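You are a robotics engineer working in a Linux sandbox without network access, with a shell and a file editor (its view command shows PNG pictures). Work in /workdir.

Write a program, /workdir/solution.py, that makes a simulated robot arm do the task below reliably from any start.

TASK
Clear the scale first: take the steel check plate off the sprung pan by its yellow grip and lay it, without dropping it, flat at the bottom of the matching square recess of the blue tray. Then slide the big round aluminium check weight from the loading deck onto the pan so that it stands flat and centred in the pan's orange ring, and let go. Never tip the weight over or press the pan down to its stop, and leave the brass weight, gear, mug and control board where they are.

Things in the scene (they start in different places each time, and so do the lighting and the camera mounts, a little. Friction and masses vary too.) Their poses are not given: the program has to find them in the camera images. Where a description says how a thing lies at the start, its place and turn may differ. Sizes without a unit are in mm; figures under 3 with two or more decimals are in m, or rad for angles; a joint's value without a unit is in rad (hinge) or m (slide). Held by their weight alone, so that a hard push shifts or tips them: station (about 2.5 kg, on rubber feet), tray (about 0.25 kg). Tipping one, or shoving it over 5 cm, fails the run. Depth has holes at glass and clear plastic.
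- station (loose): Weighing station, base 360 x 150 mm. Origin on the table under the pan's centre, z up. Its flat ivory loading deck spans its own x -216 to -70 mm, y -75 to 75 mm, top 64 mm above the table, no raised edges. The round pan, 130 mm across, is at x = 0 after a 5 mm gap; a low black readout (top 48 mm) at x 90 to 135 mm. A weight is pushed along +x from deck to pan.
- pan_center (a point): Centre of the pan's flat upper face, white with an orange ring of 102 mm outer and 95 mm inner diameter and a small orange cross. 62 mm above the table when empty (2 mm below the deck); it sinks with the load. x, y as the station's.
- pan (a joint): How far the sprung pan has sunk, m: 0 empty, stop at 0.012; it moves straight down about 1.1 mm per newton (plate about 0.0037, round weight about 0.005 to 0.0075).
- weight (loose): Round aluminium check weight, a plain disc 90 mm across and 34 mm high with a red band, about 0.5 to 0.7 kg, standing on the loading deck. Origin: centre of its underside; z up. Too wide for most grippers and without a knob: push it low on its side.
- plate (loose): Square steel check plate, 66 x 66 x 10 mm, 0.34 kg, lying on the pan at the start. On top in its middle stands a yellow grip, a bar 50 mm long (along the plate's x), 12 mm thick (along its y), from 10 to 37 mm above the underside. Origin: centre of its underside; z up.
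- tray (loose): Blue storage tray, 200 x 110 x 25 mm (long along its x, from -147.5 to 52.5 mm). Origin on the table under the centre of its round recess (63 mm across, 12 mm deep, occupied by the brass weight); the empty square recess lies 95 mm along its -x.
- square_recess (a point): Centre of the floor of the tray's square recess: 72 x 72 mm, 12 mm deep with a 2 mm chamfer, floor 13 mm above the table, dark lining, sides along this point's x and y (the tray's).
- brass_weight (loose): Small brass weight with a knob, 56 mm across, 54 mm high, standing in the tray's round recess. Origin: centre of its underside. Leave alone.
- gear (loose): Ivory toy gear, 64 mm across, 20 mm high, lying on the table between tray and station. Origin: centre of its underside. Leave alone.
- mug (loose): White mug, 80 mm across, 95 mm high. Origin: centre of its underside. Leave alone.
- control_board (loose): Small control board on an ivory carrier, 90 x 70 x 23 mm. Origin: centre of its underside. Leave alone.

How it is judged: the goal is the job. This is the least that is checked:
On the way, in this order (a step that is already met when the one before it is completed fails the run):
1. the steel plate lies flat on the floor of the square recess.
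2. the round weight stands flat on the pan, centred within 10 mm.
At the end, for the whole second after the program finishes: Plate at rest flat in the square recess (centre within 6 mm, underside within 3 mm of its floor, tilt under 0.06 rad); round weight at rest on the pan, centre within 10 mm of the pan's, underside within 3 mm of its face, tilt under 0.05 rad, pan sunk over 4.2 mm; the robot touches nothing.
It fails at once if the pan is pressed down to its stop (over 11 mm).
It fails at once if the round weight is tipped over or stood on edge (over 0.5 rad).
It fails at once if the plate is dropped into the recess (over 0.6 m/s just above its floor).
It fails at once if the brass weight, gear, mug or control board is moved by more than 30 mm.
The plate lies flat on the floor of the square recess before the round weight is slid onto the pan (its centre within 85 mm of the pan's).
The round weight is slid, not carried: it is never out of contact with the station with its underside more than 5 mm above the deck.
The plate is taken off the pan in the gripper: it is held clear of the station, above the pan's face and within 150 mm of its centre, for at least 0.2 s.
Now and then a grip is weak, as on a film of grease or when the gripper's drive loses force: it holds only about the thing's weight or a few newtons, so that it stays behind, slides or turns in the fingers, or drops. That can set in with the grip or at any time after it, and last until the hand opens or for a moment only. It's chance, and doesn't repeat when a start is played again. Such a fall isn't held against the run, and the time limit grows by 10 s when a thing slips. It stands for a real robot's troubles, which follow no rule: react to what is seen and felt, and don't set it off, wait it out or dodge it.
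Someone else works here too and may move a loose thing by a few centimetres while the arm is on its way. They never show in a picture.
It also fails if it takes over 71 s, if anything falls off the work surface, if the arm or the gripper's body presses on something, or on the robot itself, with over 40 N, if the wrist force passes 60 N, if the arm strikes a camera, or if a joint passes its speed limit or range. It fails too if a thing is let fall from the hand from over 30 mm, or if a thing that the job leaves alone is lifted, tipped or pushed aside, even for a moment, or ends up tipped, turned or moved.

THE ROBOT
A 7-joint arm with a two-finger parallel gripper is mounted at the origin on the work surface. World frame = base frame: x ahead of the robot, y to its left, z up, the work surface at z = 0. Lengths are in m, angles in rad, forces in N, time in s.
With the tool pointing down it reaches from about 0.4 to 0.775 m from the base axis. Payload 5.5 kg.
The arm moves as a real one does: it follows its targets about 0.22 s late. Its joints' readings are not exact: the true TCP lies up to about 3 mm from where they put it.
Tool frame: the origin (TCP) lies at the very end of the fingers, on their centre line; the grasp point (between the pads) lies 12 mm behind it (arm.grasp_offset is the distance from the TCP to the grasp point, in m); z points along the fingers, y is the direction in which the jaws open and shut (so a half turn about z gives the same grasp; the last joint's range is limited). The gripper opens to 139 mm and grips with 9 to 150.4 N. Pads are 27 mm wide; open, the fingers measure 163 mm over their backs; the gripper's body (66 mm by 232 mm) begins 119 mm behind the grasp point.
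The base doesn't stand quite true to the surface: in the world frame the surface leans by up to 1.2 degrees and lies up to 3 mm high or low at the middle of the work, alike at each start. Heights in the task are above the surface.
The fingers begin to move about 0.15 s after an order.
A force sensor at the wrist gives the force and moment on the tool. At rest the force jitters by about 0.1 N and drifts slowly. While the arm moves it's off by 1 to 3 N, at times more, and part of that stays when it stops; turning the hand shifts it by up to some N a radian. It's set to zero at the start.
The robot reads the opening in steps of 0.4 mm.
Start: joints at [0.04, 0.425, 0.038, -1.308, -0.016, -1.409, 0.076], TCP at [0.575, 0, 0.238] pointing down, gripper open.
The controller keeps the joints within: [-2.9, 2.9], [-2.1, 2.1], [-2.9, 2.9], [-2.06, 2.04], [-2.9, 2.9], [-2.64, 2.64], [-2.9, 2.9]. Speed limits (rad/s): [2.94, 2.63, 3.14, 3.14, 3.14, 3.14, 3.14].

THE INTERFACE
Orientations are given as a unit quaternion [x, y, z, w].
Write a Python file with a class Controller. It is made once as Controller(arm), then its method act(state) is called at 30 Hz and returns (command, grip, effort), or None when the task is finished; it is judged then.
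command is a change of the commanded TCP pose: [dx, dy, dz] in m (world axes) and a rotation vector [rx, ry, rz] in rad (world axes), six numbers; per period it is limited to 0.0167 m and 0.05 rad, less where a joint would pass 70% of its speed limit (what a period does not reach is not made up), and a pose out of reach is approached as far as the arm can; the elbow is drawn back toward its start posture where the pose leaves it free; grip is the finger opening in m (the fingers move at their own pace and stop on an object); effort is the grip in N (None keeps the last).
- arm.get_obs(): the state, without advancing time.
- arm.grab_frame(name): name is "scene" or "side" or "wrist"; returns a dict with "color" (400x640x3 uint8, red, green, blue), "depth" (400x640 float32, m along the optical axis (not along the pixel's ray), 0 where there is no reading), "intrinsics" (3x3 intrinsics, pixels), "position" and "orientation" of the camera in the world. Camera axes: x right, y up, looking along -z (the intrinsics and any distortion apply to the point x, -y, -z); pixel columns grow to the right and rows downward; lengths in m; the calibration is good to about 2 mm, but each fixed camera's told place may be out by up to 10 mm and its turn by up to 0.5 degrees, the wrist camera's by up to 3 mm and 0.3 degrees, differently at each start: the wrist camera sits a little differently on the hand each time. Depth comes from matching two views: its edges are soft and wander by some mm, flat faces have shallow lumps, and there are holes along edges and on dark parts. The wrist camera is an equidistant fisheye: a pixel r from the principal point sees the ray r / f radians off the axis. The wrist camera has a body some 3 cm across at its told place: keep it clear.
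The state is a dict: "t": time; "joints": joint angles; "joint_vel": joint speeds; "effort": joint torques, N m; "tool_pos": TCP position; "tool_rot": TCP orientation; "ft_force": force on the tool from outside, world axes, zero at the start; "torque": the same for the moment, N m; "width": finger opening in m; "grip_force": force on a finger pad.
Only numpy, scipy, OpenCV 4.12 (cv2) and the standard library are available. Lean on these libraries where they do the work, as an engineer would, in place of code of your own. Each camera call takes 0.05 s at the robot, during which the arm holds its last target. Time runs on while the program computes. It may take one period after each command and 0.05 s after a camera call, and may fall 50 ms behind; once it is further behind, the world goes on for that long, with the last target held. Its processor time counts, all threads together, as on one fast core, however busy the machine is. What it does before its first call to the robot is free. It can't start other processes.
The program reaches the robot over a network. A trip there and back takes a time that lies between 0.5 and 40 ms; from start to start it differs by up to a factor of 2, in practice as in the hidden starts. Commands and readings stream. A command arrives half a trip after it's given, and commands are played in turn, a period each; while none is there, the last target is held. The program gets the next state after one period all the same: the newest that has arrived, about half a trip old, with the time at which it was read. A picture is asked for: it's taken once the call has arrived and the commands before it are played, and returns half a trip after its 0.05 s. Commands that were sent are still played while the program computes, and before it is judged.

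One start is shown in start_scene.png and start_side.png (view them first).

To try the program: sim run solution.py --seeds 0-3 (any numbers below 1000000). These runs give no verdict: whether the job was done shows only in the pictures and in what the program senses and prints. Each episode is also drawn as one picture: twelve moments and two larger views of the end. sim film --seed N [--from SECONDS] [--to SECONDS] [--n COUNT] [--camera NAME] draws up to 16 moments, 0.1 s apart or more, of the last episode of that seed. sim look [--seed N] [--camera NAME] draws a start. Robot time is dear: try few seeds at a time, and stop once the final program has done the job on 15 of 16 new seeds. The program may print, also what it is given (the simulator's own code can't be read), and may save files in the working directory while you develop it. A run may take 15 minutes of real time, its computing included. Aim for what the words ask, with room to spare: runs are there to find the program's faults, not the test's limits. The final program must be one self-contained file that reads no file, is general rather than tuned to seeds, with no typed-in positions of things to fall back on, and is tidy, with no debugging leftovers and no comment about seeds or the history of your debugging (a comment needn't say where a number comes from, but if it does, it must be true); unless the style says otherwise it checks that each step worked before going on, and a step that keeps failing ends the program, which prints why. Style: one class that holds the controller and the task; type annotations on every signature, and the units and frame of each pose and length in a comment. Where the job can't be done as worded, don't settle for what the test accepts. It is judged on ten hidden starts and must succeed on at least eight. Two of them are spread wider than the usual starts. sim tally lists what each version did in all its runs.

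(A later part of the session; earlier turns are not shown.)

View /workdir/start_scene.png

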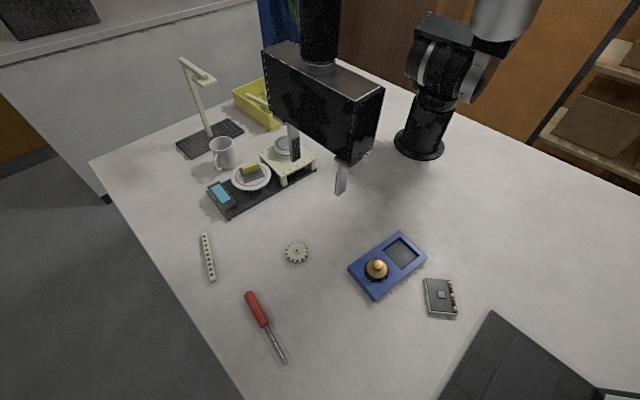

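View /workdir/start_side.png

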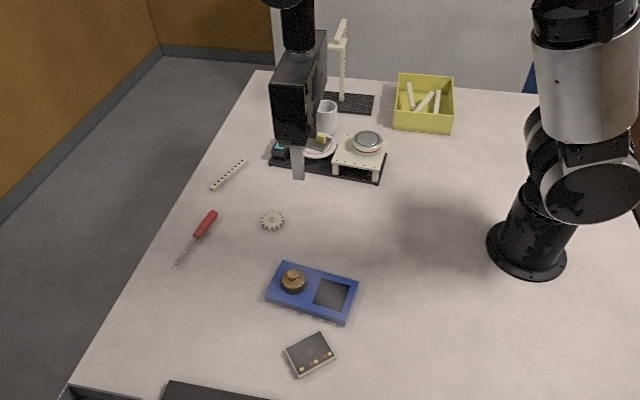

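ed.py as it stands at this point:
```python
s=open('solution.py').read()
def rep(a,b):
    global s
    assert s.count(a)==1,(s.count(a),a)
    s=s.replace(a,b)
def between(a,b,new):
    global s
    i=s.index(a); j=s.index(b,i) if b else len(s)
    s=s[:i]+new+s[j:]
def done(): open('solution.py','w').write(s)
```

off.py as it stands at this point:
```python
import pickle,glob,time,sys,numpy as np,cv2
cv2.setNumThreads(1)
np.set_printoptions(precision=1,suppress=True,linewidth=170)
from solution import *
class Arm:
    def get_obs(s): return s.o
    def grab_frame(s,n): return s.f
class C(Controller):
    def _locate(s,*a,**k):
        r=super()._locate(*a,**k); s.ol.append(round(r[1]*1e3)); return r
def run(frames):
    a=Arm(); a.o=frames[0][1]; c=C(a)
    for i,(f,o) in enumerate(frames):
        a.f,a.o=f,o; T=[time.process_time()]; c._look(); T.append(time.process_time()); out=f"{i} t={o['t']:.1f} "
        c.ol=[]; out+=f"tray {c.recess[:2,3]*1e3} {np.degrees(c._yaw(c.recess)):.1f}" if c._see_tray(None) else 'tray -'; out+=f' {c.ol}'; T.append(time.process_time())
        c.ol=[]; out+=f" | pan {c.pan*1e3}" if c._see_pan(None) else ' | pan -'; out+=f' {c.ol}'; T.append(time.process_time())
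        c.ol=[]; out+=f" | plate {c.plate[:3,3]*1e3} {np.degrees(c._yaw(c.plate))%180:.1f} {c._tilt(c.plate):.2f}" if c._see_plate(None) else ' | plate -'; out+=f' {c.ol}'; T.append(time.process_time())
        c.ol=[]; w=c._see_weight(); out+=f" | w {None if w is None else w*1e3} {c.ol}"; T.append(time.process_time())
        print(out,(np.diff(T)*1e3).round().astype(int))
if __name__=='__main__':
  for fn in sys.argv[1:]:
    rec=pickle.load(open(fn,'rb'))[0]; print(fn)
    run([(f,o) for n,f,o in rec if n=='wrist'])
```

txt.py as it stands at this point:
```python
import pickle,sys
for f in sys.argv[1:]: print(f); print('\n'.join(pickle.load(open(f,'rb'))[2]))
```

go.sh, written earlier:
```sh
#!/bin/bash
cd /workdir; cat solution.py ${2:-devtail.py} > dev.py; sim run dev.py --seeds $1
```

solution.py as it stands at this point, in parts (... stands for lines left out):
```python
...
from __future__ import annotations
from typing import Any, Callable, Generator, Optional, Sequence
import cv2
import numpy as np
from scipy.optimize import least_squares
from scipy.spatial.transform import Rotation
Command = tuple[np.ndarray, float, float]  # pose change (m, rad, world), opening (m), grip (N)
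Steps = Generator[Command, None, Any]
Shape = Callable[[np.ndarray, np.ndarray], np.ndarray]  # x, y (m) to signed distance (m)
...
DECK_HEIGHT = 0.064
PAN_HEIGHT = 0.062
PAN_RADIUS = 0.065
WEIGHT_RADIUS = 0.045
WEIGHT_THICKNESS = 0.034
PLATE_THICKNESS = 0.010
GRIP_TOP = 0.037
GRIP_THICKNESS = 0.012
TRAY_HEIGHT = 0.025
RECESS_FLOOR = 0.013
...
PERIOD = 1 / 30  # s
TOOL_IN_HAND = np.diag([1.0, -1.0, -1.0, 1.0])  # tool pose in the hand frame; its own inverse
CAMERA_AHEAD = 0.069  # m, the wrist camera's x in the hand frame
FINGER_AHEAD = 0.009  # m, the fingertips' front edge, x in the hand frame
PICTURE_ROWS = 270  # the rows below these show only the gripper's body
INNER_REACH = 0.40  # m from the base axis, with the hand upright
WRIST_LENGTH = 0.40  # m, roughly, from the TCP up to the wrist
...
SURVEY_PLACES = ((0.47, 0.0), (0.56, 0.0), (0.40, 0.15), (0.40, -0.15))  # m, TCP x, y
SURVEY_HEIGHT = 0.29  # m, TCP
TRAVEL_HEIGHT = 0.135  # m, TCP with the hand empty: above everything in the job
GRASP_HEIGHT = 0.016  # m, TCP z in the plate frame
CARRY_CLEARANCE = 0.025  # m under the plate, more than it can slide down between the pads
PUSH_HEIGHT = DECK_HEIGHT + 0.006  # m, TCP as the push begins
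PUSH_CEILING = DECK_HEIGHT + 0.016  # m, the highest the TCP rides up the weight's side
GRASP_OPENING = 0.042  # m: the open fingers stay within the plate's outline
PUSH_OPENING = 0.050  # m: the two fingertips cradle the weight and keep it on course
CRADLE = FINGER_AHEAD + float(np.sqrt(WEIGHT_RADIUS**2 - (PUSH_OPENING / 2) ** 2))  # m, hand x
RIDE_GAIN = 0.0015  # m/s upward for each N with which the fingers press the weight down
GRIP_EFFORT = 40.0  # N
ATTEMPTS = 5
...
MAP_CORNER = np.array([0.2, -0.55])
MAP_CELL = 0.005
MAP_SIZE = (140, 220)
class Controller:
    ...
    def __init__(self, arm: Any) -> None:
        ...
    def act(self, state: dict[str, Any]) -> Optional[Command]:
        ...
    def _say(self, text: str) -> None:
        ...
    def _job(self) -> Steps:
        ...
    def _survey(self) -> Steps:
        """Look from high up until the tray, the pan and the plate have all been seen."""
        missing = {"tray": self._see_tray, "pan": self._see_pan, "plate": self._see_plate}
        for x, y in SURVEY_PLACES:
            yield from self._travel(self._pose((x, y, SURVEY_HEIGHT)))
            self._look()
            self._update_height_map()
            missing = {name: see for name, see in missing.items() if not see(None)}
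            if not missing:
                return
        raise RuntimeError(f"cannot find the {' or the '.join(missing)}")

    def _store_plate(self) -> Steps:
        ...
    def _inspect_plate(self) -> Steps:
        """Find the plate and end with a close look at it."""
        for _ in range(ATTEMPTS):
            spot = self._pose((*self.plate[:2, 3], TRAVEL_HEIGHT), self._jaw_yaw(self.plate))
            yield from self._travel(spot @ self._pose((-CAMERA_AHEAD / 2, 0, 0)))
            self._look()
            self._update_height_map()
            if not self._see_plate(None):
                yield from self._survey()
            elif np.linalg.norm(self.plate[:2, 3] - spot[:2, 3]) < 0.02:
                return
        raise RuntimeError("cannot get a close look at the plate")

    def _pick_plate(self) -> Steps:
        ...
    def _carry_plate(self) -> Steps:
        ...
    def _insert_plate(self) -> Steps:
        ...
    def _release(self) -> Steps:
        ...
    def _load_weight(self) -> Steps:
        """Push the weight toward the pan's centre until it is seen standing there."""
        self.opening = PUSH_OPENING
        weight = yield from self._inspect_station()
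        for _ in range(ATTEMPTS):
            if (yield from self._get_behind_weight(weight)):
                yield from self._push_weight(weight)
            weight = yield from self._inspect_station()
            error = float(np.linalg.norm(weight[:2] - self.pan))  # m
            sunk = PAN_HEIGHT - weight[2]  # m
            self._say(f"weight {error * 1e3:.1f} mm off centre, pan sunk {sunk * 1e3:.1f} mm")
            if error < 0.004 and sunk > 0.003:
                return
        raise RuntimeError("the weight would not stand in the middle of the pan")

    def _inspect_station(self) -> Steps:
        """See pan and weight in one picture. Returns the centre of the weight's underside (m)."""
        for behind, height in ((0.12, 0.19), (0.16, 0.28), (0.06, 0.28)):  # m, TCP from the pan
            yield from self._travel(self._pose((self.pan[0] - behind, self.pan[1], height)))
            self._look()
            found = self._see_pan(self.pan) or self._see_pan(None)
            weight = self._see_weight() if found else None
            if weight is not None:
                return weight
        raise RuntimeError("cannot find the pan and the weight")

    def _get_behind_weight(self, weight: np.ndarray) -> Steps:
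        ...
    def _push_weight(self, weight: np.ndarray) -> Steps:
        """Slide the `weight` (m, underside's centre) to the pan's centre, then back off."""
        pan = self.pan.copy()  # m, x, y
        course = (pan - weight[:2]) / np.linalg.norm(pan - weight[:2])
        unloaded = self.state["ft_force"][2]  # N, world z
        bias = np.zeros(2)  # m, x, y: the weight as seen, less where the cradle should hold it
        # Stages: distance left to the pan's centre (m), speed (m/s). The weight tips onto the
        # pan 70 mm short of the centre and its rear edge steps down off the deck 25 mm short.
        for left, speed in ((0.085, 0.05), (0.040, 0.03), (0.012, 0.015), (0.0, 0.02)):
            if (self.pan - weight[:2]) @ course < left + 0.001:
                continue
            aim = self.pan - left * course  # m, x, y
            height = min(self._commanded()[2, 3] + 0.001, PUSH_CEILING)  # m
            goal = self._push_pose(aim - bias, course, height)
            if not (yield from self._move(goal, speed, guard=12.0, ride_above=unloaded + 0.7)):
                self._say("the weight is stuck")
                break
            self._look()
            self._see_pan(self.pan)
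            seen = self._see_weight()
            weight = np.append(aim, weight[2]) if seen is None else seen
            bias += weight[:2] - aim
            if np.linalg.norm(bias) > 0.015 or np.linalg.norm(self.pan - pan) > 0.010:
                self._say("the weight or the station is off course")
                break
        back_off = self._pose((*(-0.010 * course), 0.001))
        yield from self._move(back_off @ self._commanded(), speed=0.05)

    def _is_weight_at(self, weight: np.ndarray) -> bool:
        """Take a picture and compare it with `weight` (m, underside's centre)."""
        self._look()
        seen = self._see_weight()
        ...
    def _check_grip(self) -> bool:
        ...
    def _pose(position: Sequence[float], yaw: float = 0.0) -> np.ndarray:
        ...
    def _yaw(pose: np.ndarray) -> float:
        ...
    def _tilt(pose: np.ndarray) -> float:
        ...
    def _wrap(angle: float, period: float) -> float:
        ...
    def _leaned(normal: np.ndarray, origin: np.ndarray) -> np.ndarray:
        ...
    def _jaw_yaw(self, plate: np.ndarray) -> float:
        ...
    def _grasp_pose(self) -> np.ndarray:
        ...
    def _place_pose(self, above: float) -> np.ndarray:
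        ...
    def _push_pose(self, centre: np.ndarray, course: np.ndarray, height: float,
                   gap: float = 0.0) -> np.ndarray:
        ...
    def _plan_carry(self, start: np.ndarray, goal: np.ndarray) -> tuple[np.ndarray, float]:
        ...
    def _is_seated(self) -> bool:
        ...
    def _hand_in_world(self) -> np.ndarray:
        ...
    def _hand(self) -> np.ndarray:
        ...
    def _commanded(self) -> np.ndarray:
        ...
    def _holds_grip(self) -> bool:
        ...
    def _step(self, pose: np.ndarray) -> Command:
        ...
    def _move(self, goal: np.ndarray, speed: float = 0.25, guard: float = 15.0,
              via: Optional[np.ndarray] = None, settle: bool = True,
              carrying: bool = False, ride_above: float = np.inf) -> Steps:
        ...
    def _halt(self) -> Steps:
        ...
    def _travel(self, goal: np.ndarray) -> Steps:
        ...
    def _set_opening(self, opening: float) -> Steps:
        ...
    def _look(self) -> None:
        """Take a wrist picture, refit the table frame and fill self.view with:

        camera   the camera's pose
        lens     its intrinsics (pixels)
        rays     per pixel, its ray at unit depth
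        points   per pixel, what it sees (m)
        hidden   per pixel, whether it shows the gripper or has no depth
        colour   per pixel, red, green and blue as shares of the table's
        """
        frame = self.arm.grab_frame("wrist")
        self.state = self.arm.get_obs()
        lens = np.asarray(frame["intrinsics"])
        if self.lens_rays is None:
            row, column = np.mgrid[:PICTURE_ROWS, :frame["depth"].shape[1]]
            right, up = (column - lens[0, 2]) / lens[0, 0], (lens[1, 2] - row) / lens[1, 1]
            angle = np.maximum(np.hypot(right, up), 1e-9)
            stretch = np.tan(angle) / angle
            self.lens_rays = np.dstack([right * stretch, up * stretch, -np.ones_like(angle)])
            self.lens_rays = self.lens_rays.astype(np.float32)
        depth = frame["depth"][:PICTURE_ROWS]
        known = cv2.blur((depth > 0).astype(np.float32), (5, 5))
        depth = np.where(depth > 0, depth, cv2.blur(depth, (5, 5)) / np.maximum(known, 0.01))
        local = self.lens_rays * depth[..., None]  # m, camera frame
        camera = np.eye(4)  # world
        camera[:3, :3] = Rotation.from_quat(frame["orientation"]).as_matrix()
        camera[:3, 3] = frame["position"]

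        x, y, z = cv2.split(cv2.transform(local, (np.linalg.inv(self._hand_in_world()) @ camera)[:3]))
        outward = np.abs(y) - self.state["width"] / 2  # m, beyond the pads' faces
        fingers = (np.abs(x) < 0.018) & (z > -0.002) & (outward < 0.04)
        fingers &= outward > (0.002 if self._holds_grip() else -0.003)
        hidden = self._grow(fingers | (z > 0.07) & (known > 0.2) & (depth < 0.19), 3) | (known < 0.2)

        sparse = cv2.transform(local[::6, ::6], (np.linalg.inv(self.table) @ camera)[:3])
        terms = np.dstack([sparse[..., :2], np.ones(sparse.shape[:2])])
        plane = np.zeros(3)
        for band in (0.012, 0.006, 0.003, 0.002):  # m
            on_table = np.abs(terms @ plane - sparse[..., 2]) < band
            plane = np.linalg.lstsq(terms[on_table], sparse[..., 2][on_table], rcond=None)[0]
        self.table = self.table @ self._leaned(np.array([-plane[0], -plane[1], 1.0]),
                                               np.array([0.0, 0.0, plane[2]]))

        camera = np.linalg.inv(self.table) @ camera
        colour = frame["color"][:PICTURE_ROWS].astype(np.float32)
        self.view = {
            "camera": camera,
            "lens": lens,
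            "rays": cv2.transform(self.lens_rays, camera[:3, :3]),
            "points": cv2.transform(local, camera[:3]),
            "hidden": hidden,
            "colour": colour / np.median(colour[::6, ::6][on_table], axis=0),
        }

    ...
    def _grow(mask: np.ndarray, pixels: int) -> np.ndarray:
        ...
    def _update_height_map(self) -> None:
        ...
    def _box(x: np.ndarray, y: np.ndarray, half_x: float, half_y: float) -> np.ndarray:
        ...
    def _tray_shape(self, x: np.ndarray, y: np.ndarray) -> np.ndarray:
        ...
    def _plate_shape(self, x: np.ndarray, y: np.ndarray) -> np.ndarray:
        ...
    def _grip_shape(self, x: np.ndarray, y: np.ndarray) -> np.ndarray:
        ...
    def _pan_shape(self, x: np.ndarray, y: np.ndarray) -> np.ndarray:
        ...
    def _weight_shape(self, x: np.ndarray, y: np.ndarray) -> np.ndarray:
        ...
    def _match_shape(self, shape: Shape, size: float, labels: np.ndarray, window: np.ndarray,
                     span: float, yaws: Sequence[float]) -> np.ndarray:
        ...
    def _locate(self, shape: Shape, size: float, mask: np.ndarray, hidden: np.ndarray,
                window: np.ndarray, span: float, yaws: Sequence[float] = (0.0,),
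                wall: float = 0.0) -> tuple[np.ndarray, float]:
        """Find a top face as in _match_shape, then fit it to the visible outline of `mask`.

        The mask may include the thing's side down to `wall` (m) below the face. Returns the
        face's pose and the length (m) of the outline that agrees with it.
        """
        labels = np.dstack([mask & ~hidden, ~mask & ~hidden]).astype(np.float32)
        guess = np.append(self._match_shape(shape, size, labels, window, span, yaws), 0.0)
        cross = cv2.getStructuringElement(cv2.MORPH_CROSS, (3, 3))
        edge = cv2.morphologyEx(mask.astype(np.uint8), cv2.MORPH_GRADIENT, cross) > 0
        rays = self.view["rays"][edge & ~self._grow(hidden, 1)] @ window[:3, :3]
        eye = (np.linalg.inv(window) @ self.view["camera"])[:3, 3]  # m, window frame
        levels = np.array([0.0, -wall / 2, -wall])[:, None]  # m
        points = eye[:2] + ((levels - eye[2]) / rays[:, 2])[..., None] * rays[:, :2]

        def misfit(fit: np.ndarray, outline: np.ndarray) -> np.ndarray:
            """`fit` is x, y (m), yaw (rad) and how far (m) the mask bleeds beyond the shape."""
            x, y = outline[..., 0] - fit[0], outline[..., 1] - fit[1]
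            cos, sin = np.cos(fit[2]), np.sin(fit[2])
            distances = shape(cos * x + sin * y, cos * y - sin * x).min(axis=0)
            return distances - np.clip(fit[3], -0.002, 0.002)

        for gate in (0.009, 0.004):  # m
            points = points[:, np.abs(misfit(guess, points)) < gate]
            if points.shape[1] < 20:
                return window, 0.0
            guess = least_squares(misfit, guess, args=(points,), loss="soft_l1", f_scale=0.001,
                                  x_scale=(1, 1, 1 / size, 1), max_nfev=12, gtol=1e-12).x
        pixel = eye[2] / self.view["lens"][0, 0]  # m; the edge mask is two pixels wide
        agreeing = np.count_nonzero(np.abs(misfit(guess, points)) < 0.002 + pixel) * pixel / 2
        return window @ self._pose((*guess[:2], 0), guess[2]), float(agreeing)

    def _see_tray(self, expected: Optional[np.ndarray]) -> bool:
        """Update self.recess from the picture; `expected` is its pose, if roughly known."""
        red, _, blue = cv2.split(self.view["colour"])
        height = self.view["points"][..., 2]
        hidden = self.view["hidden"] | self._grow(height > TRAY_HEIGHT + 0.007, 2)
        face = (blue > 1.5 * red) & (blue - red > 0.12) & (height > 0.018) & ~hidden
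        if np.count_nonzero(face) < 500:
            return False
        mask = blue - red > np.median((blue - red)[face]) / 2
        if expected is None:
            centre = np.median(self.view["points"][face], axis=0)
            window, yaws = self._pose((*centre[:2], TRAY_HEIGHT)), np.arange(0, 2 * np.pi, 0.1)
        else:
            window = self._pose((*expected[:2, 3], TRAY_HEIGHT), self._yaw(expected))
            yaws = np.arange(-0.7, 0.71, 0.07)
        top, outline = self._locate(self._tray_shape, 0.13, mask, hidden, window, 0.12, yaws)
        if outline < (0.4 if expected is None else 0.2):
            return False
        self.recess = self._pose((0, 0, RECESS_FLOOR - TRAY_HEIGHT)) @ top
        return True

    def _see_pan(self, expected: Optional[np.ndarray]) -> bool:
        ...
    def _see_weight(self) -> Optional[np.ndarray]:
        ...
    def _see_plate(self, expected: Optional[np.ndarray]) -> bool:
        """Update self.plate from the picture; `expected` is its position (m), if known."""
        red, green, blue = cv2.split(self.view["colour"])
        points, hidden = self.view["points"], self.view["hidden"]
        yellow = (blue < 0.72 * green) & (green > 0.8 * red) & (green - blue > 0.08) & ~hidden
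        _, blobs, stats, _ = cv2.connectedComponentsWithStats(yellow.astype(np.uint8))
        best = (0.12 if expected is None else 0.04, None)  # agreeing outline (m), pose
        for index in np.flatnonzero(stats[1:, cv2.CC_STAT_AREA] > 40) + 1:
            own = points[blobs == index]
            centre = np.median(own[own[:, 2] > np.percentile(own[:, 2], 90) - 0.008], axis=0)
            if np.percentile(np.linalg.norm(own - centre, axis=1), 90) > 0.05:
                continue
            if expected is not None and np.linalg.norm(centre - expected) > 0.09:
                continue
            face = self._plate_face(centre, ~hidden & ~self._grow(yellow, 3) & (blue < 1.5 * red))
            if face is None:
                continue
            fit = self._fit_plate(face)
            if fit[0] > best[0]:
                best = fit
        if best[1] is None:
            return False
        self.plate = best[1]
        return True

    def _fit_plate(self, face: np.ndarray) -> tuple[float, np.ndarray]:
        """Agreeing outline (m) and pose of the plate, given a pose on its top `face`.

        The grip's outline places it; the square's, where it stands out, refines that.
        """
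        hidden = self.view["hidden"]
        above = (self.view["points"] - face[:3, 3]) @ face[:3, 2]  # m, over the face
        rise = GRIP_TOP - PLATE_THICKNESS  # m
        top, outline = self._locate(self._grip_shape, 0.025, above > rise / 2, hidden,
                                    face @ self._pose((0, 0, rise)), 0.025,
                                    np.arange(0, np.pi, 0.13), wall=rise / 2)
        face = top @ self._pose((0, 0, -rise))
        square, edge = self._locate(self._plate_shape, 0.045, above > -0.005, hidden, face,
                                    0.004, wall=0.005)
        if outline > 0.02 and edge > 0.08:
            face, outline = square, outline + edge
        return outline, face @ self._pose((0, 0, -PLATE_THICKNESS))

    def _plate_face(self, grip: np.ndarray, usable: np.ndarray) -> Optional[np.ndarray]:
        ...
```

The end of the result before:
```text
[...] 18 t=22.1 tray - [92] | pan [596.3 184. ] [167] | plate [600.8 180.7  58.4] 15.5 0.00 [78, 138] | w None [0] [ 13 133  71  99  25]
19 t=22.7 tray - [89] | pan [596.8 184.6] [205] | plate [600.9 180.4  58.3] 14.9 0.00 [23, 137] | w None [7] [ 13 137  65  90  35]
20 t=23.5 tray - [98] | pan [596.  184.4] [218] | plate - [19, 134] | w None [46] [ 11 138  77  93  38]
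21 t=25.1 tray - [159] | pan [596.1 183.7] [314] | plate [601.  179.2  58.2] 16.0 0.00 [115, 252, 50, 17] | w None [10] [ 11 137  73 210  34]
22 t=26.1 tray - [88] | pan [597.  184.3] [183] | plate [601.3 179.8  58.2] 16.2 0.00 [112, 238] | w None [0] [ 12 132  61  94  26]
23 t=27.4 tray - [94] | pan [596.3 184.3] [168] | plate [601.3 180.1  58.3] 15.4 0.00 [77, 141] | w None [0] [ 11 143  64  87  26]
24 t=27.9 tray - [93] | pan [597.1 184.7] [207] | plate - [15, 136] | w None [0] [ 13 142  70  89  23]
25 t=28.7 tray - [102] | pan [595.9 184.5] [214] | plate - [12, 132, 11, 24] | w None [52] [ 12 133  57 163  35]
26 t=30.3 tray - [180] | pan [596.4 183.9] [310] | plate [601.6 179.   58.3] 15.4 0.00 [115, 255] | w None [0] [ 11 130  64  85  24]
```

```bash
cd /workdir; python3 - <<'E'
from ed import *
between("        def misfit(","    def _see_tray",'''        def misfit(change: np.ndarray, outline: np.ndarray) -> np.ndarray:
            """`change` to the guess: x, y (m), yaw (rad) and the mask's bleed (m) past the edge."""
            x, y, yaw = guess + change[:3]
            x, y = outline[..., 0] - x, outline[..., 1] - y
            cos, sin = np.cos(yaw), np.sin(yaw)
            distances = shape(cos * x + sin * y, cos * y - sin * x).min(axis=0)
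            return distances - np.clip(change[3], -0.002, 0.002)

        change, agreeing = np.zeros(4), 0
        near = np.abs(misfit(change, points)) < 0.009
        pixel = abs(eye[2]) / self.view["lens"][0, 0]  # m
        for _ in range(2):
            if np.count_nonzero(near) < 20:
                break
            change = least_squares(misfit, np.zeros(4), args=(points[:, near],), loss="soft_l1",
                                   f_scale=0.001, x_scale=0.003 * np.array([1, 1, 1 / size, 1]),
                                   max_nfev=12, gtol=None).x
            near = np.abs(misfit(change, points)) < 0.002 + pixel
            agreeing = np.count_nonzero(near)
        x, y, yaw = guess + change[:3]
        return window @ self._pose((x, y, 0), yaw), agreeing * pixel / 2  # edge is 2 pixels wide

''')
rep("guess = np.append(self._match_shape(shape, size, labels, window, span, yaws), 0.0)","guess = self._match_shape(shape, size, labels, window, span, yaws)")
rep("0.004, wall=0.005)\n        if outline > 0.02 and edge > 0.08:","0.008, (-0.13, 0.0, 0.13), wall=0.005)\n        if edge > 0.1:")
rep("(0.12 if expected is None else 0.04, None)","(0.09 if expected is None else 0.01, None)")
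rep("(np.abs(x) < 0.018)","(np.abs(x) < 0.016)")
rep('''        weight = yield from self._inspect_station()
        for _ in range(ATTEMPTS):
            if (yield from self._get_behind_weight(weight)):
                yield from self._push_weight(weight)
            weight = yield from self._inspect_station()
''','''        weight = yield from self._inspect_station(behind=0.16)
        for _ in range(ATTEMPTS):
            arrived = ((yield from self._get_behind_weight(weight))
                       and (yield from self._push_weight(weight)))
            weight = yield from self._inspect_station(behind=0.07 if arrived else 0.16)
''')
between("    def _inspect_station","            self._look()",'''    def _inspect_station(self, behind: float) -> Steps:
        """See pan and weight in one picture, first with the TCP `behind` (m) the pan.

        Returns the centre of the weight's underside (m).
        """
        for back, height in ((behind, 0.18), (0.16, 0.28), (0.06, 0.28)):  # m
            yield from self._travel(self._pose((self.pan[0] - back, self.pan[1], height)))
''')
rep('''to the pan's centre, then back off."""''','''toward the pan's centre and back off.

        Returns whether it got all the way.
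        """''')
rep('''        # Stages: distance left''','''        trouble = ""
        # Stages: distance left''')
rep('''self._say("the weight is stuck")''','''trouble = "the weight is stuck"''')
rep('''self._say("the weight or the station is off course")''','''trouble = "the weight or the station is off course"''')
rep('''self._commanded(), speed=0.05)

    def _is_w''','''self._commanded(), speed=0.05)
        if trouble:
            self._say(trouble)
        return not trouble

    def _is_w''')
done()
E
OMP_NUM_THREADS=1 python3 off.py data/r*.pkl | cut -c1-190 | head -40; mkdir -p old; mv data/r* old/; ./go.sh 2-3 && python3 txt.py data/r*
```

```text
data/r214322581.pkl
0 t=1.4 tray [565.4 278.9] -3.1 [730] | pan [ 621.5 -179.6] [345] | plate [ 614.9 -177.8   58.5] 160.2 0.00 [105, 230] | w [ 465.4 -211.8   65.2] [229, 226] [ 40 132  59  88  65]
1 t=4.0 tray - [80] | pan [ 623.6 -178.9] [364] | plate [ 616.8 -175.3   58.6] 159.0 0.00 [118, 253] | w None [0] [ 12 133  72  98  27]
2 t=5.6 tray - [] | pan [ 624.  -178.9] [212] | plate [ 616.7 -175.5   58.7] 160.2 0.00 [111, 230] | w None [0] [12  2 65 76 24]
3 t=6.9 tray - [] | pan [ 624.3 -179.6] [199] | plate [ 617.  -175.5   58.7] 160.5 0.00 [81, 138, 10, 0] | w None [0] [ 11   3  62 157  26]
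4 t=7.4 tray - [] | pan [ 623.5 -179.3] [235] | plate [ 617.8 -173.9   58.5] 160.2 0.00 [28, 144, 11, 0] | w None [16] [ 13   3  68 148  35]
5 t=8.3 tray - [] | pan [ 622.7 -178.6] [245] | plate [ 617.9 -174.    73.8] 159.5 0.00 [28, 142, 12, 0] | w None [53] [ 11   3  62 148  35]
6 t=11.7 tray [566.  281.2] -3.2 [645] | pan - [57] | plate [569.  277.7  88.7] 176.6 0.00 [43, 57, 27, 140] | w None [0] [  9 134  66 204  28]
7 t=13.1 tray [566.8 281. ] -3.2 [588] | pan - [58] | plate [569.1 278.   35.4] 176.6 0.00 [28, 139] | w None [0] [ 14 159  63 113  27]
8 t=15.5 tray [566.6 281. ] -3.3 [619] | pan - [14] | plate - [27, 48] | w None [0] [ 13 156  71 114  26]
9 t=17.4 tray [566.1 280.8] -3.0 [895] | pan - [100] | plate [568.4 278.7  13. ] 175.8 0.00 [4, 7, 114, 201] | w None [0] [ 12 151  62 196  24]
10 t=20.7 tray - [345] | pan [ 623.  -179.9] [371] | plate - [65, 19] | w [ 465.8 -210.8   65.1] [152, 152] [ 10 137  62  91  63]
11 t=22.1 tray - [92] | pan - [87] | plate - [] | w [ 466.9 -212.6   65.2] [256, 255] [ 12 132  62   8  61]
12 t=23.4 tray - [] | pan - [78] | plate - [] | w [ 467.1 -212.6   65.2] [252, 251] [11  3 73  3 80]
13 t=25.6 tray - [] | pan [ 623.6 -181. ] [183] | plate - [] | w [ 529.6 -197.9   65.2] [203, 202] [13  3 67  2 61]
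14 t=29.6 tray - [344] | pan [ 623.2 -179.7] [274] | plate - [77, 39] | w [ 571.4 -190.    63.9] [258, 258] [ 10 138  71  95  64]
15 t=30.8 tray - [183] | pan [ 623.2 -180.9] [273] | plate - [] | w [ 571.7 -191.3   64. ] [254, 254] [ 10 133  54   2  69]
16 t=32.0 tray - [101] | pan [ 623.4 -181. ] [215] | plate - [] | w [ 571.7 -191.5   64. ] [254, 254] [ 10 136  65   2  79]
17 t=33.1 tray - [113] | pan [ 623.1 -181. ] [262] | plate - [] | w [ 579.4 -187.9   63.2] [202, 203] [ 12 133  69   2  67]
18 t=35.7 tray - [] | pan [ 622.5 -181.2] [307] | plate - [] | w [ 611.3 -183.6   56.5] [200, 207] [10  3 72  2 71]
19 t=36.7 tray - [] | pan [ 623.3 -181.1] [310] | plate - [] | w [ 621.9 -181.3   56.6] [199, 206] [12  3 69  2 71]
20 t=39.2 tray - [342] | pan [ 621.8 -180. ] [357] | plate - [37, 85] | w [ 621.  -180.1   56.1] [249, 255] [ 10 139  62  95  64]
21 t=40.3 tray - [364] | pan [ 621.7 -179.8] [361] | plate - [88, 56] | w [ 620.4 -179.7   56.1] [241, 236] [  9 133  64  98  52]
22 t=41.7 tray - [380] | pan [ 622.2 -179.3] [364] | plate - [81, 61] | w [ 621.4 -179.8   56. ] [246, 250] [ 10 123  53  76  44]
data/r214322584.pkl
0 t=1.4 tray [ 562.6 -150.9] -15.5 [766] | pan [596.2 183.1] [325] | plate [600.3 180.5  58.4] 18.8 0.00 [103, 227] | w [466.2 218.9  64.5] [220, 218] [ 28 139  66  94  53]
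1 t=4.0 tray - [179] | pan [596.3 183.8] [346] | plate [599.8 181.4  58.2] 17.7 0.00 [115, 250, 44, 92] | w None [0] [  9 113  56 156  21]
2 t=5.5 tray - [104] | pan [596.2 183.9] [188] | plate [599.9 181.1  58.2] 18.7 0.00 [113, 237] | w None [0] [ 10 116  52  80  19]
3 t=6.8 tray - [91] | pan [597.  184.4] [170] | plate [600.2 181.9  58.2] 17.4 0.00 [78, 138] | w None [0] [  8 104  47  70  20]
4 t=7.3 tray - [89] | pan [598.4 185. ] [209] | plate [600.1 181.3  58.2] 16.6 0.00 [22, 140] | w None [0] [  8 123  66  96  23]
5 t=8.1 tray - [92] | pan [596.2 184.3] [217] | plate [600.4 181.2  73.5] 16.8 0.00 [17, 137] | w None [46] [  9 138  70  89  37]
6 t=9.7 tray - [159] | pan [596.7 184.2] [317] | plate [600.1 180.3  58.3] 17.7 0.00 [116, 253] | w None [24] [ 11 134  66 101  37]
7 t=10.7 tray - [103] | pan [596.1 183.9] [188] | plate [600.2 180.7  58.3] 17.8 0.00 [112, 237] | w None [0] [  9 133  66  95  22]
8 t=11.9 tray - [92] | pan [596.9 184. ] [172] | plate [600.4 181.2  58.4] 17.5 0.00 [77, 143] | w None [0] [ 10 108  63  86  20]
9 t=12.4 tray - [92] | pan [597.2 184.6] [208] | plate [600.2 180.7  58.2] 16.3 0.00 [19, 138] | w None [0] [  8 122  50  76  23]
10 t=13.2 tray - [96] | pan [596.3 184.6] [219] | plate [600.4 181.5  73.5] 16.2 0.00 [22, 133] | w None [44] [ 11 145  70 102  40]
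11 t=14.9 tray - [166] | pan [596.5 183.8] [316] | plate [600.3 180.3  58.3] 16.9 0.00 [114, 254, 48, 37] | w None [20] [ 15 139  71 194  37]
12 t=15.8 tray - [107] | pan [596.5 184. ] [187] | plate [600.7 180.7  58.3] 16.7 0.00 [114, 240] | w None [0] [ 11 136  65  93  26]
13 t=17.1 tray - [97] | pan [598.3 185. ] [169] | plate [600.8 181.2  58.3] 16.8 0.00 [77, 137] | w None [0] [ 11 139  65  95  24]
14 t=17.6 tray - [96] | pan [598.3 185.1] [205] | plate [600.4 180.9  58.2] 15.7 0.00 [17, 137] | w None [0] [ 10 135  62  94  24]
seed 2: ran (36.71 s, 1.24 s of it while the program computed)
  peaks (forces smoothed over 0.04 s; joint_speed as a share of its limit): {'wrist_N': 17.26, 'joint_speed': 0.29}
  printed:
    data/r214606831.pkl
     18.9 s  the plate lies in the recess
     35.3 s  weight 1.2 mm off centre, pan sunk 6.6 mm
     35.3 s  done
seed 3: ran (33.82 s, 1.27 s of it while the program computed)
  peaks (forces smoothed over 0.04 s; joint_speed as a share of its limit): {'wrist_N': 12.59, 'joint_speed': 0.4}
  printed:
    data/r214606879.pkl
     17.9 s  the plate lies in the recess
     32.4 s  weight 0.8 mm off centre, pan sunk 5.5 mm
     32.4 s  done
seed 2 drawn, picture: /workdir/pics/film_6_2.png
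seed 3 drawn, picture: /workdir/pics/film_6_3.png
2 run
data/r214606831.pkl
 1.33 #-1   move True 1.33s to [470.   0. 290.] yaw 0.0 tilt 0.000 err [ 0.3 -0.2 -0.7] dF 2.8
 1.38 #0 tray True [ 562.6 -150.9   13. ] yaw -15.5 tilt 0.000
 1.38 #0 pan True [596.2 183.1]
 1.38 #0 plate True [600.3 180.5  58.4] yaw 18.8 tilt 0.000
 3.98 #0   move True 2.59s to [567.7 169.4 135. ] yaw 18.8 tilt 0.000 err [ 0.2 -0.1  0. ] dF 3.4
 4.03 #1 plate True [599.9 181.   58.3] yaw 17.5 tilt 0.000
 5.43 #1   move True 1.40s to [599.9 181.  104.3] yaw 17.5 tilt 0.000 err [ 0.1 -0.2  0.1] dF 2.4
 5.48 #2 plate True [599.9 180.4  58.2] yaw 18.4 tilt 0.000
 6.60 #2   move True 1.12s to [599.9 180.4  74.2] yaw 18.4 tilt 0.000 err [ 0.  -0.1  0.7] dF 1.5
 6.66 #3 plate True [599.4 181.3  58.4] yaw 17.4 tilt 0.000
 7.11 #4 plate True [600.1 179.9  58.1] yaw 18.2 tilt 0.000
 7.11 #4 held True [  0.2  -0.5 -16.3] yaw 0.0 tilt 0.001 w 0.0117 gf 39.9
 7.89 #4   move True 0.78s to [599.7 180.3  88.4] yaw 18.4 tilt 0.001 err [ 0.1 -0.1 -0.5] dF 4.3
 7.95 #5 plate True [600.6 179.9  71.6] yaw 18.2 tilt 0.000
 7.95 #5 held True [  0.7  -0.6 -16.3] yaw 0.0 tilt 0.001 w 0.0117 gf 39.9
 8.21 #5   move True 0.26s to [599.7 180.3 102.6] yaw 18.4 tilt 0.001 err [ -0.6  -0.3 -12.3] dF 0.9
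11.04 #5   move True 2.83s to [ 562.  -150.2  102.6] yaw -15.5 tilt 0.001 err [-0.2 -0.   0. ] dF 3.8
11.09 #6 plate True [ 562.6 -151.2   86.6] yaw 164.6 tilt 0.000
11.09 #6 held True [  1.   -0.8 -16.3] yaw -0.0 tilt 0.001 w 0.0117 gf 39.9
11.09 #6 tray True [ 564.4 -149.7   13. ] yaw -16.0 tilt 0.000
13.09 #6   move True 2.00s to [ 563.6 -148.7   48.3] yaw -16.0 tilt 0.001 err [-0.2 -0.1 -0.4] dF 1.6
13.14 #7 plate True [ 563.6 -149.2   31.9] yaw 163.3 tilt 0.000
13.14 #7 held True [  0.2  -0.4 -16.4] yaw -0.0 tilt 0.001 w 0.0117 gf 39.9
13.14 #7 tray True [ 564.8 -150.    13. ] yaw -15.8 tilt 0.000
15.23 #7   move True 2.09s to [ 564.7 -149.5   32.4] yaw -15.8 tilt 0.001 err [-0.1 -0.1  0.6] dF 1.2
16.70 #7   move False 1.47s to [ 564.7 -149.5   26.4] yaw -15.8 tilt 0.001 err [ 0.1 -0.2  2.6] dF 16.0
16.76 #8 plate True [ 565.5 -150.6   12.9] yaw 163.4 tilt 0.000
16.76 #8 held True [  0.9  -0.7 -16.2] yaw -0.0 tilt 0.002 w 0.0117 gf 40.0
17.64 #8   move True 0.33s to [ 564.6 -149.7   58.7] yaw -15.8 tilt 0.002 err [ -0.9   0.1 -18.4] dF 1.9
18.11 #8   move True 0.47s to [ 564.6 -149.7  135. ] yaw -15.8 tilt 0.002 err [  0.6  -0.1 -31.7] dF 2.2
18.88 #8   move True 0.77s to [ 531.6 -140.3  135. ] yaw -15.8 tilt 0.000 err [ 0.1 -0.2 -1. ] dF 3.3
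18.93 #9 plate True [ 564.8 -150.3   12.8] yaw 164.4 tilt 0.000
18.93 #9 tray True [ 564.4 -150.4   13. ] yaw -15.8 tilt 0.000
18.93 #9 SAY the plate lies in the recess
21.75 #9   move True 2.82s to [436.2 183.1 180. ] yaw 0.0 tilt 0.000 err [ 0.  -0.1  0. ] dF 2.5
21.81 #10 pan True [595.9 184.1]
21.81 #10 weight [465.6 219.9  64.7]
22.40 #10   move True 0.59s to [407.3 235.9 135. ] yaw -15.4 tilt 0.000 err [ 10.4 -17.9  16. ] dF 3.0
23.73 #10   move True 1.33s to [407.3 235.9 108. ] yaw -15.4 tilt 0.000 err [-0.1 -0.2 -0. ] dF 2.2
23.78 #11 weight [465.3 221.2  64.7]
25.72 #11   move True 1.93s to [407.3 235.9  70. ] yaw -15.4 tilt 0.000 err [-0.1 -0.2 -0.1] dF 1.4
25.77 #12 weight [465.1 221.6  64.7]
27.50 #12   move True 1.73s to [469.2 218.9  71.3] yaw -15.4 tilt 0.000 err [-0.8  0.   0.1] dF 7.9
27.56 #13 pan True [596.4 185.9]
27.56 #13 weight [512.3 205.8  64.9]
29.56 #13   move True 2.00s to [514.7 209.6  72.3] yaw -15.4 tilt 0.000 err [-0.6 -0.1  0.8] dF 3.7
29.61 #14 pan True [595.1 186. ]
29.61 #14 weight [558.5 196.3  62.4]
31.70 #14   move True 2.09s to [539.8 202.4  74. ] yaw -15.4 tilt 0.000 err [-0.6  0.  -0.1] dF 1.5
31.76 #15 pan True [594.8 186.1]
31.76 #15 weight [583.7 189.1  56.4]
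32.79 #15   move True 1.03s to [550.9 199.5  74.9] yaw -15.4 tilt 0.000 err [-0.6 -0.1 -0.2] dF 1.0
32.84 #16 pan True [595.8 186.2]
32.84 #16 weight [594.4 186.2  57.2]
33.58 #16   move True 0.73s to [541.3 202.1  75.9] yaw -15.4 tilt 0.000 err [ 0.6 -0.1  0.2] dF 2.6
33.91 #16   move True 0.33s to [541.3 202.1 135. ] yaw -15.4 tilt 0.000 err [ -1.   -0.2 -35.5] dF 2.7
35.24 #16   move True 1.33s to [525.8 186.2 180. ] yaw 0.0 tilt 0.000 err [ 0.2 -0.6 -0.1] dF 4.3
35.30 #17 pan True [595.3 184.6]
35.30 #17 weight [594.2 184.6  55.4]
35.30 #17 SAY weight 1.2 mm off centre, pan sunk 6.6 mm
35.30 #17 SAY done
data/r214606879.pkl
 1.37 #-1   move True 1.37s to [470.   0. 290.] yaw 0.0 tilt 0.000 err [ 0.3 -0.2 -0.5] dF 2.5
 1.42 #0 tray True [558.  130.5  13. ] yaw -12.0 tilt 0.000
 1.42 #0 pan True [ 576.8 -177. ]
 1.42 #0 plate True [ 579.3 -178.9   59.5] yaw 45.7 tilt 0.000
 3.71 #0   move True 2.29s to [ 555.2 -203.6  135. ] yaw 45.7 tilt 0.000 err [-0.1 -0.5  0.2] dF 3.6
 3.77 #1 plate True [ 581.8 -180.3   59.4] yaw 45.6 tilt 0.000
 4.63 #1   move True 0.87s to [ 581.8 -180.3  105.4] yaw 45.6 tilt 0.000 err [-0.3 -0.2  0.9] dF 1.9
 4.68 #2 plate True [ 581.3 -180.1   59.4] yaw 46.8 tilt 0.000
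 5.78 #2   move True 1.09s to [ 581.3 -180.1   75.4] yaw 46.8 tilt 0.000 err [ 0.  -0.1  0.7] dF 1.5
 5.83 #3 plate True [ 581.8 -180.6   59.4] yaw 46.1 tilt 0.000
 6.33 #4 plate True [ 581.3 -179.7   59.2] yaw 46.7 tilt 0.000
 6.33 #4 held True [  0.4   0.2 -15.9] yaw -0.0 tilt 0.000 w 0.0117 gf 40.0
 7.15 #4   move True 0.82s to [ 581.2 -180.1   89.1] yaw 46.8 tilt 0.000 err [ 0.  -0.1 -0.5] dF 4.3
 7.21 #5 plate True [ 581.5 -179.5   72.8] yaw 46.6 tilt 0.000
 7.21 #5 held True [  0.7   0.2 -16. ] yaw 0.0 tilt 0.000 w 0.0117 gf 40.0
 7.53 #5   move True 0.32s to [ 581.2 -180.2  108.6] yaw 46.8 tilt 0.000 err [ -0.7   0.1 -14. ] dF 1.4
10.29 #5   move True 2.77s to [557.3 130.4 108.6] yaw -12.0 tilt 0.000 err [-0.1 -0.1  0. ] dF 4.1
10.34 #6 plate True [558.1 130.5  93.5] yaw 167.9 tilt 0.000
10.34 #6 held True [  0.8   0.1 -16. ] yaw -0.0 tilt 0.003 w 0.0117 gf 40.0
10.34 #6 tray True [558.  130.9  13. ] yaw -12.1 tilt 0.000
12.44 #6   move True 2.10s to [557.2 131.   48. ] yaw -12.1 tilt 0.003 err [-0.1 -0.1 -0.2] dF 1.5
12.49 #7 plate True [557.5 131.2  31.5] yaw 166.9 tilt 0.000
12.49 #7 held True [  0.3   0.4 -16. ] yaw -0.0 tilt 0.003 w 0.0117 gf 40.0
12.49 #7 tray True [558.5 130.5  13. ] yaw -12.1 tilt 0.000
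14.56 #7   move True 2.07s to [558.1 130.2  32. ] yaw -12.1 tilt 0.003 err [-0.1 -0.1  0.6] dF 0.9
15.76 #7   move False 1.20s to [558.1 130.2  26. ] yaw -12.1 tilt 0.003 err [ 0.2 -0.2  3.4] dF 11.9
15.82 #8 plate True [558.4 130.2  13.4] yaw 167.4 tilt 0.000
15.82 #8 held True [  0.    0.3 -15.9] yaw -0.0 tilt 0.004 w 0.0117 gf 40.0
16.70 #8   move True 0.33s to [558.1 130.   58.9] yaw -12.1 tilt 0.004 err [ -0.9  -0.3 -18.1] dF 2.1
17.17 #8   move True 0.47s to [558.1 130.  135. ] yaw -12.1 tilt 0.004 err [  0.5   0.2 -31.6] dF 2.8
17.90 #8   move True 0.73s to [524.6 137.2 135. ] yaw -12.1 tilt 0.000 err [ 0.2 -0.5 -1. ] dF 3.6
17.95 #9 plate True [557.5 130.5  13.3] yaw 168.4 tilt 0.000
17.95 #9 tray True [558.3 130.6  13. ] yaw -12.1 tilt 0.000
17.95 #9 SAY the plate lies in the recess
20.74 #9   move True 2.79s to [ 416.8 -177.   180. ] yaw 0.0 tilt 0.000 err [ 0.1 -0.1  0.1] dF 2.5
20.79 #10 pan True [ 580.7 -176.5]
20.79 #10 weight [ 438.1 -185.3   65.9]
21.26 #10   move True 0.47s to [ 377.8 -189.   135. ] yaw 3.5 tilt 0.000 err [18.8  5.7 21. ] dF 3.0
21.99 #10   move True 0.73s to [ 377.8 -189.   108. ] yaw 3.5 tilt 0.000 err [ 0.5 -0.1  1. ] dF 3.0
22.04 #11 weight [ 438.6 -185.6   65.9]
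23.36 #11   move True 1.32s to [ 377.8 -189.    70. ] yaw 3.5 tilt 0.000 err [ 0.1 -0.2  0.6] dF 1.4
23.42 #12 weight [ 439.1 -186.    65.9]
25.37 #12   move True 1.95s to [ 449.6 -184.6   70.8] yaw 3.5 tilt 0.000 err [-0.7 -0.   0.2] dF 6.1
25.42 #13 pan True [ 581.  -177.1]
25.42 #13 weight [ 496.6 -181.5   66. ]
27.34 #13   move True 1.93s to [ 494.  -182.6   71.8] yaw 3.5 tilt 0.000 err [-0.7 -0.1  0.8] dF 3.9
27.39 #14 pan True [ 580.  -176.9]
27.39 #14 weight [ 541.7 -179.7   63.5]
29.43 #14   move True 2.03s to [ 520.2 -180.7   73.6] yaw 3.5 tilt 0.000 err [-0.7 -0.1 -0.1] dF 1.9
29.48 #15 pan True [ 578.7 -177.2]
29.48 #15 weight [ 567.6 -177.9   57. ]
30.43 #15   move True 0.95s to [ 531.3 -180.    74.5] yaw 3.5 tilt 0.000 err [-0.6 -0.1 -0.2] dF 1.3
30.48 #16 pan True [ 579.5 -177.1]
30.48 #16 weight [ 578.5 -177.1   57.8]
31.20 #16   move True 0.72s to [ 521.4 -180.7   75.4] yaw 3.5 tilt 0.000 err [ 0.7 -0.1  0.2] dF 2.9
31.53 #16   move True 0.33s to [ 521.4 -180.7  135. ] yaw 3.5 tilt 0.000 err [ -1.1  -0.1 -35.8] dF 3.1
32.33 #16   move True 0.80s to [ 509.5 -177.1  180. ] yaw 0.0 tilt 0.000 err [-0.5 -0.5 -1.7] dF 3.1
32.38 #17 pan True [ 578.9 -176.6]
32.38 #17 weight [ 578.1 -176.8   56.5]
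32.38 #17 SAY weight 0.8 mm off centre, pan sunk 5.5 mm
32.38 #17 SAY done
```

View /workdir/pics/film_6_2.png

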